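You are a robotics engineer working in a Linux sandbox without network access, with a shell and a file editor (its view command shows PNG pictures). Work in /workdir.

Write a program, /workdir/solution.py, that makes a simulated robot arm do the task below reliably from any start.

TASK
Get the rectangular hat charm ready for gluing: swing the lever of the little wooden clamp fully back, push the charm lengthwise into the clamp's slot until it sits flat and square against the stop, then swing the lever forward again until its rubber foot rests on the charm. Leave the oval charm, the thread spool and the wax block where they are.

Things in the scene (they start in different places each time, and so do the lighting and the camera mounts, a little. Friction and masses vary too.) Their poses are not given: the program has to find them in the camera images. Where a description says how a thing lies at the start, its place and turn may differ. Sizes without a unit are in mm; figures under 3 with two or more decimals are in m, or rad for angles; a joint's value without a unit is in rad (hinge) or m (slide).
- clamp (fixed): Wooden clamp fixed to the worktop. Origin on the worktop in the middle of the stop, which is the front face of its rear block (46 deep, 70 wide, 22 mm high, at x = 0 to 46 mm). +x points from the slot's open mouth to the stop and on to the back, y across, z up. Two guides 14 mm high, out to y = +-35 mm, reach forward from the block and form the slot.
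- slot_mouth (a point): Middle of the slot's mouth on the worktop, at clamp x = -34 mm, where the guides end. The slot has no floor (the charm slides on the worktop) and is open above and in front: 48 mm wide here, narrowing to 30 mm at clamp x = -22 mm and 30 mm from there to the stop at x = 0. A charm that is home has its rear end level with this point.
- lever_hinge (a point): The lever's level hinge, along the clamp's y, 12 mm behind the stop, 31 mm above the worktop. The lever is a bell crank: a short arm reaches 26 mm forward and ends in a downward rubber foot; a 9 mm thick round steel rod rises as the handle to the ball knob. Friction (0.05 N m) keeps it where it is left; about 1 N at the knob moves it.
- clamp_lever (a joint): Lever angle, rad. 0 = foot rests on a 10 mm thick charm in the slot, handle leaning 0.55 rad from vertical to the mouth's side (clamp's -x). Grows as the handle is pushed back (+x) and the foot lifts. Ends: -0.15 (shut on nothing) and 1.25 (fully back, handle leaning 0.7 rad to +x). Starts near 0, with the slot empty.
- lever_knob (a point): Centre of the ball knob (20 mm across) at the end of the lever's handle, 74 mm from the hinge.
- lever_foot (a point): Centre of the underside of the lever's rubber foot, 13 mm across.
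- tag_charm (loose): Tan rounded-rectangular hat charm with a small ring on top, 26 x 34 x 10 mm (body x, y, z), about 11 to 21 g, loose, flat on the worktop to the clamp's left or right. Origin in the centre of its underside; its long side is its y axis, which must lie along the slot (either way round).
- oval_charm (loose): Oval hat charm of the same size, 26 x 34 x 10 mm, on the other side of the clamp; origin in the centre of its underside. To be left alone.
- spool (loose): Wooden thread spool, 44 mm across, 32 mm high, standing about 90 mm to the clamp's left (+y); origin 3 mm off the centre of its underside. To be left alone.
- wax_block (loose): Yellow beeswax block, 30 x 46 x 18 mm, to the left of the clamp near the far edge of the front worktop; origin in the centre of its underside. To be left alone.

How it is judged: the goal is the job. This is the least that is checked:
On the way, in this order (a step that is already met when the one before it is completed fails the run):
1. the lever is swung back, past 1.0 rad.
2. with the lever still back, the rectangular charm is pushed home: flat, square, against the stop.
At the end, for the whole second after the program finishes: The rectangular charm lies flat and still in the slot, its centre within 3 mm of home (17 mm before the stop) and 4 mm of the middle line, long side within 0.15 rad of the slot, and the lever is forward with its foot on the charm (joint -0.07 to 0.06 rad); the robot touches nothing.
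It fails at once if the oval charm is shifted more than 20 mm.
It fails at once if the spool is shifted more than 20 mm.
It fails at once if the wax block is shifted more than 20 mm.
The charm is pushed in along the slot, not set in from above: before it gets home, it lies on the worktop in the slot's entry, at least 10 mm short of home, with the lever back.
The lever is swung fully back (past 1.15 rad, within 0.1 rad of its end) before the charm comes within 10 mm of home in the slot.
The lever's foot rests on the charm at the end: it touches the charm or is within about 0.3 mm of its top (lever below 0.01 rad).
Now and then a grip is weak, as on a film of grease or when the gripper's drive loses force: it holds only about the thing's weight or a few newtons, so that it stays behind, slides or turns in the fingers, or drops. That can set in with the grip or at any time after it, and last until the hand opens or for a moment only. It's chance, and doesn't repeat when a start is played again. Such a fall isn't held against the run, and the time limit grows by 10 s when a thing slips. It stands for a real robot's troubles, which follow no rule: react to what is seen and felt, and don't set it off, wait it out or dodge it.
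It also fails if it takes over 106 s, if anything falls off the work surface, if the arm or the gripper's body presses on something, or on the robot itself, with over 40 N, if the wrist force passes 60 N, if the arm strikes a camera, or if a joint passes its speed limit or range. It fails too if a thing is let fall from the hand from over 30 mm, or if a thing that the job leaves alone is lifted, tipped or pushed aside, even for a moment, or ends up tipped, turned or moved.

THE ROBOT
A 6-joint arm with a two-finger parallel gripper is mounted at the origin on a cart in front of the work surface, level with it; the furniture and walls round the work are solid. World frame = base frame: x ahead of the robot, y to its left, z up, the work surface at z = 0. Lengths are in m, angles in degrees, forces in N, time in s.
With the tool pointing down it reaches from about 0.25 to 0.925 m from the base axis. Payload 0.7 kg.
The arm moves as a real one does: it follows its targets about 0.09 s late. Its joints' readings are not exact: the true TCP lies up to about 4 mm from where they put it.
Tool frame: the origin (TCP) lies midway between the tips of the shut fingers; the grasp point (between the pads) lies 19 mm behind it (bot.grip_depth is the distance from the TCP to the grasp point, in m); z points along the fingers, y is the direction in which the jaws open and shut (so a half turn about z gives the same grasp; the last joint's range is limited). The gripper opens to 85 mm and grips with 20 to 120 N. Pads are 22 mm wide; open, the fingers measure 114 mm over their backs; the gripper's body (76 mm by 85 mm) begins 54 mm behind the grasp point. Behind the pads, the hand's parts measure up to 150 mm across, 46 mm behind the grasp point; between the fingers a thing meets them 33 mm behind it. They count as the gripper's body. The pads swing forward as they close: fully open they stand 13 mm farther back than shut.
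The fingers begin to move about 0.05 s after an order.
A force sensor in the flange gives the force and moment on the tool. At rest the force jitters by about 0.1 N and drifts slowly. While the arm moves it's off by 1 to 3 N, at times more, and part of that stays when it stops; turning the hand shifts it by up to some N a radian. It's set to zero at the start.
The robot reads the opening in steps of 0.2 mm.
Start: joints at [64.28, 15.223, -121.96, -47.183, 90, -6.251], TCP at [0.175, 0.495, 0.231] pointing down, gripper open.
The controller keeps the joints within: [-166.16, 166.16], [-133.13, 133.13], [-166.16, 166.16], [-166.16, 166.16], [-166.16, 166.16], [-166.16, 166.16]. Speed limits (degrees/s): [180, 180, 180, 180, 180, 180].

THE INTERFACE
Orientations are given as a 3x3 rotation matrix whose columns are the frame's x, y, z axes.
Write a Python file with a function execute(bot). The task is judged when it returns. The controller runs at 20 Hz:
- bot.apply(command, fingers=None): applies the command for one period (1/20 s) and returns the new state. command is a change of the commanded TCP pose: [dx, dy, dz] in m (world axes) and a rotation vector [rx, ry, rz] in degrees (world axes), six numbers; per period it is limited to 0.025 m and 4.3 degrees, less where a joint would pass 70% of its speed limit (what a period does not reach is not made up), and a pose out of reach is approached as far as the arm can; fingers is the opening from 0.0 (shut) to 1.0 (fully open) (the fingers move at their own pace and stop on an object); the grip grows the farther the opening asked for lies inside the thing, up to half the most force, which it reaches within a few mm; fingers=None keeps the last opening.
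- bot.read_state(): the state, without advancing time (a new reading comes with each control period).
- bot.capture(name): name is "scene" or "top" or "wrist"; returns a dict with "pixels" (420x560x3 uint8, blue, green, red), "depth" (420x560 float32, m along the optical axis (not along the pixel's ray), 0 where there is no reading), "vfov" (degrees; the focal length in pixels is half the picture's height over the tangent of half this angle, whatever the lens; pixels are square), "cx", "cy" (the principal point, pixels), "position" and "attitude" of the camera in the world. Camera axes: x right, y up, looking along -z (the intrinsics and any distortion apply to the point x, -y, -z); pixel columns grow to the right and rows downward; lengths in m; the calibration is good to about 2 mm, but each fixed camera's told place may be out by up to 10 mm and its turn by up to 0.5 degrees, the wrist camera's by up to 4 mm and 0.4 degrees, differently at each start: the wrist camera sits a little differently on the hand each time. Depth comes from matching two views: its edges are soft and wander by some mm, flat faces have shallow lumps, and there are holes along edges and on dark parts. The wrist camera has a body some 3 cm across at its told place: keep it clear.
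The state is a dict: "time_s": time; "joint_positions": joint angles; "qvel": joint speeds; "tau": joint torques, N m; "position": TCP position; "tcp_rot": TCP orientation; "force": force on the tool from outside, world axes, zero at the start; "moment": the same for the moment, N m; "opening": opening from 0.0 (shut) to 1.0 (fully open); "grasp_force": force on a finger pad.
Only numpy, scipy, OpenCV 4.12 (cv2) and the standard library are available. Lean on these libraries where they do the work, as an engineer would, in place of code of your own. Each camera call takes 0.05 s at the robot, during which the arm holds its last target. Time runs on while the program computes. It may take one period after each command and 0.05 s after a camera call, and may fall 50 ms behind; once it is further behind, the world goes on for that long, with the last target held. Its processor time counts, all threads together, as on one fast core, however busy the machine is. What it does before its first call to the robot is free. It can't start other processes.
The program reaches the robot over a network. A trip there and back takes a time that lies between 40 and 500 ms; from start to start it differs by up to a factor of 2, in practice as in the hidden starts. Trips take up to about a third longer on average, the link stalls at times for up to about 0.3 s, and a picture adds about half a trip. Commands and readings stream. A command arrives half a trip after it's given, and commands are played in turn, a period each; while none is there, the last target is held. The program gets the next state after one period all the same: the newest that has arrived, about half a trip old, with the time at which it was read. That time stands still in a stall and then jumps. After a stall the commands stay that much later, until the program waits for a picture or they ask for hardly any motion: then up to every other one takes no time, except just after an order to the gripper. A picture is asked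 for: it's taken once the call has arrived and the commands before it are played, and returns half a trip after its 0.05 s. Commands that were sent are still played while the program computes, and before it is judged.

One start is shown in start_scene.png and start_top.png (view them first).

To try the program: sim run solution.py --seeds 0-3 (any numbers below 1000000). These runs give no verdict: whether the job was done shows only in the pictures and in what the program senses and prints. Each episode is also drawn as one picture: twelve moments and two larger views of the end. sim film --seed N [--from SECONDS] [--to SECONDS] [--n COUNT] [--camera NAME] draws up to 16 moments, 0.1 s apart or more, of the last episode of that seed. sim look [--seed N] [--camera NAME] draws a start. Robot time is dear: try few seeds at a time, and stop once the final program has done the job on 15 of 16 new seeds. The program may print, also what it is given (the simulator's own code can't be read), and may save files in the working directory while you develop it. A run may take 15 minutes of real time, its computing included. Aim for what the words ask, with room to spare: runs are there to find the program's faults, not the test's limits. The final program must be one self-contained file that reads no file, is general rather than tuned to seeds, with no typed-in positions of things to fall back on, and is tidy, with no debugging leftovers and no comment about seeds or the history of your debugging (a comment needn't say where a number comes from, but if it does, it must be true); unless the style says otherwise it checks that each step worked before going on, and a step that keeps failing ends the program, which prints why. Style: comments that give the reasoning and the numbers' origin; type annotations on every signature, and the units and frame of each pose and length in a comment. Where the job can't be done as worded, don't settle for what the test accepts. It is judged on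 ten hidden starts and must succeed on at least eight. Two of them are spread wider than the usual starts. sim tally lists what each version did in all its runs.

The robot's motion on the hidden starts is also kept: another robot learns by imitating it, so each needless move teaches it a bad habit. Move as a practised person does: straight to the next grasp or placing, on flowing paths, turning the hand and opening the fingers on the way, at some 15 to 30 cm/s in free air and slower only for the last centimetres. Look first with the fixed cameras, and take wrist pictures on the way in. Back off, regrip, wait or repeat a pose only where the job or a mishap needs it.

View /workdir/start_scene.png

View /workdir/start_top.png

```bash
cd /workdir; ls -la; sim --help; sim run --help; sim look --help; sim film --help; nproc; python3 -V
```

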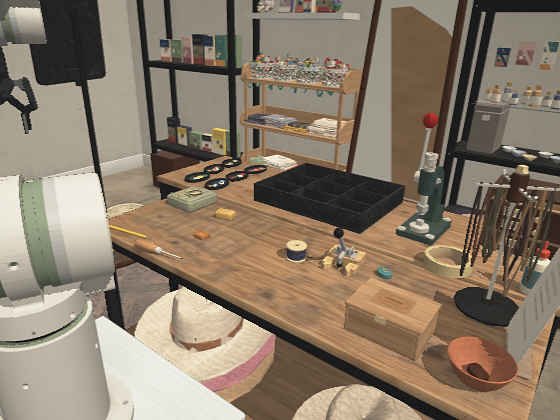

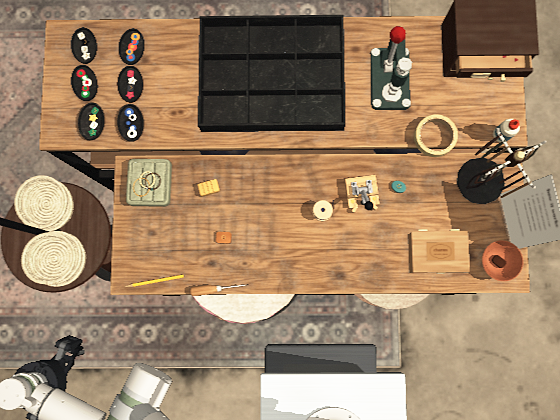

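```text
total 760
drwxr-xr-x  3 agent agent   4096 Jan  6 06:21 .
drwxr-xr-x 23 root  root    4096 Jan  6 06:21 ..
drwxr-xr-x  2 agent agent   4096 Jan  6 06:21 pics
-rw-r--r--  1 agent agent 363250 Jan  1  1970 start_scene.png
-rw-r--r--  1 agent agent 397584 Jan  1  1970 start_top.png
usage: sim [-h] {run,look,film,tally} ...

positional arguments:
  {run,look,film,tally}

options:
  -h, --help            show this help message and exit
usage: sim run [-h] [--seeds SEEDS] [--film] program

positional arguments:
  program

options:
  -h, --help     show this help message and exit
  --seeds SEEDS
  --film
usage: sim look [-h] [--seed SEED] [--camera CAMERA]

options:
  -h, --help       show this help message and exit
  --seed SEED
  --camera CAMERA
usage: sim film [-h] [--seed SEED] [--from START] [--to STOP] [--n N]
                [--camera CAMERA]

options:
  -h, --help       show this help message and exit
  --seed SEED
  --from START
  --to STOP
  --n N
  --camera CAMERA
4
Python 3.13.15
```

```bash
cd /workdir; mkdir -p d; cat > cap.py <<'E'
import numpy as np, pickle, time
def execute(bot):
    s=bot.read_state(); print(s, bot.grip_depth)
    out={}
    for n in ("top","scene","wrist"):
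        c=bot.capture(n); out[n]=c
        print(n,{k:v for k,v in c.items() if k not in("pixels","depth")}, bot.read_state()['time_s'])
    out['s']=s
    pickle.dump(out,open(f"/workdir/d/cap_{time.time():.3f}.pkl","wb"))
E
sim run cap.py --seeds 0-3; ls d pics; sim tally
```

```text
seed 0: ran (2.38 s)
  peaks (forces smoothed over 0.04 s; joint_speed as a share of its limit): {'wrist_N': 0.02, 'joint_speed': 0.0}
  printed:
    {'time_s': 0.0, 'joint_positions': array([  64.28005203,   15.25260098, -121.98635835,  -47.16222497,
             90.00022899,   -6.2512037 ]), 'qvel': array([ 0.08697083, -0.05264721, -0.1614869 , -0.06141266, -0.14863315,
           -0.00068984]), 'tau': array([ 1.70029669e-02, -2.16062618e+01,  1.13860199e+01, -2.53524298e+00,
           -4.50644891e-03,  8.42925590e-03]), 'position': array([0.17484417, 0.49469121, 0.23079118]), 'tcp_rot': array([[ 3.33292198e-01,  9.42823403e-01, -5.84806055e-04],
           [ 9.42822645e-01, -3.33292677e-01, -1.20484594e-03],
           [-1.33086852e-03, -1.49802641e-04, -9.99999103e-01]]), 'force': array([0., 0., 0.]), 'moment': array([-4.96448958e-05, -6.98519544e-04,  4.22541737e-04]), 'grasp_force': 0.0, 'opening': 1.0003747072599531} 0.0187
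    top {'vfov': 37.372728209620625, 'cx': 285.0327522145496, 'cy': 210.46652119449163, 'position': array([0.32828355, 0.10804702, 1.38622462]), 'attitude': array([[-2.17081284e-04,  9.89059980e-01, -1.47513760e-01],
           [-9.99998401e-01,  4.71358549e-05,  1.78763747e-03],
           [ 1.77503387e-03,  1.47513912e-01,  9.89058388e-01]])} 0.25
    scene {'vfov': 52.98329304724612, 'cx': 278.2152031481707, 'cy': 211.49871381340196, 'position': array([-0.12872608, -0.42310686,  0.4176393 ]), 'attitude': array([[ 0.61012534,  0.32351773, -0.72324501],
           [-0.79160493,  0.21054667, -0.57361287],
           [-0.0332971 ,  0.92250007,  0.38455809]])} 0.6
    wrist {'vfov': 60.1766113971778, 'cx': 274.9994095047527, 'cy': 210.81850966423735, 'position': array([0.19296483, 0.57720184, 0.37288982]), 'attitude': array([[ 0.94289766,  0.31442712,  0.10990721],
           [-0.33307989,  0.89140564,  0.30733332],
           [-0.00133798, -0.32639175,  0.94523364]])} 0.9833
seed 1: ran (2.35 s)
  peaks (forces smoothed over 0.04 s; joint_speed as a share of its limit): {'wrist_N': 0.02, 'joint_speed': 0.0}
  printed:
    {'time_s': 0.0, 'joint_positions': array([  64.28015273,   15.25269327, -121.98649879,  -47.16232521,
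             90.00025744,   -6.25093733]), 'qvel': array([-0.02989565,  0.0297355 , -0.13656129,  0.00188945,  0.17656977,
            0.14676881]), 'tau': array([ 2.15287145e-02, -2.16336290e+01,  1.13963492e+01, -2.53214361e+00,
            1.85557538e-02,  1.95160999e-02]), 'position': array([0.17484285, 0.49469083, 0.23078965]), 'tcp_rot': array([[ 3.33294922e-01,  9.42822439e-01, -5.86254769e-04],
           [ 9.42821679e-01, -3.33295404e-01, -1.20671480e-03],
           [-1.33311381e-03, -1.50541789e-04, -9.99999100e-01]]), 'force': array([0., 0., 0.]), 'moment': array([0.00809624, 0.00539718, 0.00305075]), 'grasp_force': 0.0, 'opening': 1.0003747072599531} 0.0187
    top {'vfov': 37.372728209620625, 'cx': 285.0327522145496, 'cy': 210.46652119449163, 'position': array([0.32311268, 0.09886636, 1.37856489]), 'attitude': array([[-0.01902951,  0.99216143, -0.12350534],
           [-0.99981759, -0.01868181,  0.00397287],
           [ 0.00163443,  0.12355842,  0.99233595]])} 0.2333
    scene {'vfov': 52.98329304724612, 'cx': 278.2152031481707, 'cy': 211.49871381340196, 'position': array([-0.11082451, -0.40355364,  0.4164776 ]), 'attitude': array([[ 0.61594852,  0.30460388, -0.7265149 ],
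           [-0.78777228,  0.23263436, -0.57034735],
           [-0.00471768,  0.9236329 ,  0.38324928]])} 0.5917
    wrist {'vfov': 60.1766113971778, 'cx': 274.9994095047527, 'cy': 210.81850966423735, 'position': array([0.19296321, 0.57720254, 0.37288885]), 'attitude': array([[ 0.9428978 ,  0.31442681,  0.10990689],
           [-0.3330795 ,  0.8914058 ,  0.30733327],
           [-0.00133782, -0.3263916 ,  0.94523369]])} 0.9333
seed 2: ran (2.67 s)
  peaks (forces smoothed over 0.04 s; joint_speed as a share of its limit): {'wrist_N': 0.02, 'joint_speed': 0.0}
  printed:
    {'time_s': 0.0, 'joint_positions': array([  64.28028828,   15.25269672, -121.98643402,  -47.16223436,
             90.00014787,   -6.25085654]), 'qvel': array([-0.05097036, -0.07577867,  0.11522141,  0.06989808,  0.09468222,
           -0.12495533]), 'tau': array([ 1.70779406e-02, -2.16520255e+01,  1.13852043e+01, -2.53565903e+00,
           -2.61273268e-03, -1.49521929e-02]), 'position': array([0.17484213, 0.49469123, 0.2307898 ]), 'tcp_rot': array([[ 3.33294021e-01,  9.42822758e-01, -5.84752764e-04],
           [ 9.42821996e-01, -3.33294501e-01, -1.20801033e-03],
           [-1.33383451e-03, -1.48695147e-04, -9.99999099e-01]]), 'force': array([0., 0., 0.]), 'moment': array([-0.00012429,  0.00117621,  0.00088697]), 'grasp_force': 0.0, 'opening': 1.0003747072599531} 0.0187
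    top {'vfov': 37.372728209620625, 'cx': 285.0327522145496, 'cy': 210.46652119449163, 'position': array([0.31289117, 0.08942887, 1.41190286]), 'attitude': array([[-0.02979598,  0.98890962, -0.14549899],
           [-0.99952284, -0.03066342, -0.00372234],
           [-0.00814256,  0.14531865,  0.9893514 ]])} 0.325
    scene {'vfov': 52.98329304724612, 'cx': 278.2152031481707, 'cy': 211.49871381340196, 'position': array([-0.13467282, -0.42018392,  0.4222656 ]), 'attitude': array([[ 6.16824946e-01,  3.08418973e-01, -7.24157940e-01],
           [-7.87100214e-01,  2.42268989e-01, -5.67255666e-01],
           [ 4.88602611e-04,  9.19882315e-01,  3.92194196e-01]])} 0.7667
    wrist {'vfov': 60.1766113971778, 'cx': 274.9994095047527, 'cy': 210.81850966423735, 'position': array([0.19296213, 0.5772032 , 0.37288788]), 'attitude': array([[ 0.94289776,  0.31442694,  0.10990685],
           [-0.33307961,  0.89140562,  0.30733369],
           [-0.00133759, -0.32639198,  0.94523356]])} 1.2167
seed 3: ran (2.62 s)
  peaks (forces smoothed over 0.04 s; joint_speed as a share of its limit): {'wrist_N': 0.02, 'joint_speed': 0.0}
  printed:
    {'time_s': 0.0, 'joint_positions': array([  64.28019061,   15.2526786 , -121.98653461,  -47.1622458 ,
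             90.00039297,   -6.25099039]), 'qvel': array([-0.07880185,  0.084383  ,  0.02624738,  0.10353898, -0.04110485,
           -0.08526854]), 'tau': array([-3.89603614e-04, -2.16829335e+01,  1.13805026e+01, -2.51224488e+00,
            7.23562421e-03, -2.91166845e-03]), 'position': array([0.17484181, 0.49469064, 0.2307893 ]), 'tcp_rot': array([[ 3.33293425e-01,  9.42822966e-01, -5.89146725e-04],
           [ 9.42822206e-01, -3.33293911e-01, -1.20726960e-03],
           [-1.33460052e-03, -1.53085596e-04, -9.99999098e-01]]), 'force': array([0., 0., 0.]), 'moment': array([-0.00637372,  0.0009983 ,  0.00485885]), 'grasp_force': 0.0, 'opening': 1.0003747072599531} 0.0187
    top {'vfov': 37.372728209620625, 'cx': 285.0327522145496, 'cy': 210.46652119449163, 'position': array([0.32767604, 0.08925177, 1.40597593]), 'attitude': array([[-1.22570524e-02,  9.91347124e-01, -1.30692942e-01],
           [-9.99922705e-01, -1.24244538e-02, -4.65530365e-04],
           [-2.08529061e-03,  1.30677134e-01,  9.91422785e-01]])} 0.3083
    scene {'vfov': 52.98329304724612, 'cx': 278.2152031481707, 'cy': 211.49871381340196, 'position': array([-0.1238183 , -0.40760441,  0.42681916]), 'attitude': array([[ 0.64271747,  0.27879682, -0.71357312],
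           [-0.76564954,  0.26580929, -0.58576975],
           [ 0.02636362,  0.92283138,  0.38430093]])} 0.7083
    wrist {'vfov': 60.1766113971778, 'cx': 274.9994095047527, 'cy': 210.81850966423735, 'position': array([0.19296427, 0.57720264, 0.3728891 ]), 'attitude': array([[ 0.9428977 ,  0.314427  ,  0.10990717],
           [-0.33307977,  0.89140569,  0.30733332],
           [-0.00133798, -0.32639173,  0.94523365]])} 1.1917
4 run
d:
cap_1799216518.156.pkl
cap_1799216518.283.pkl
cap_1799216518.679.pkl
cap_1799216519.091.pkl

pics:
version 1, cap.py: 4 runs, on seeds 0-3; peak wrist force 0 N, highest fall 0 mm, largest shift of a thing to be left alone 0 mm
The program as it stands hasn't run.
```

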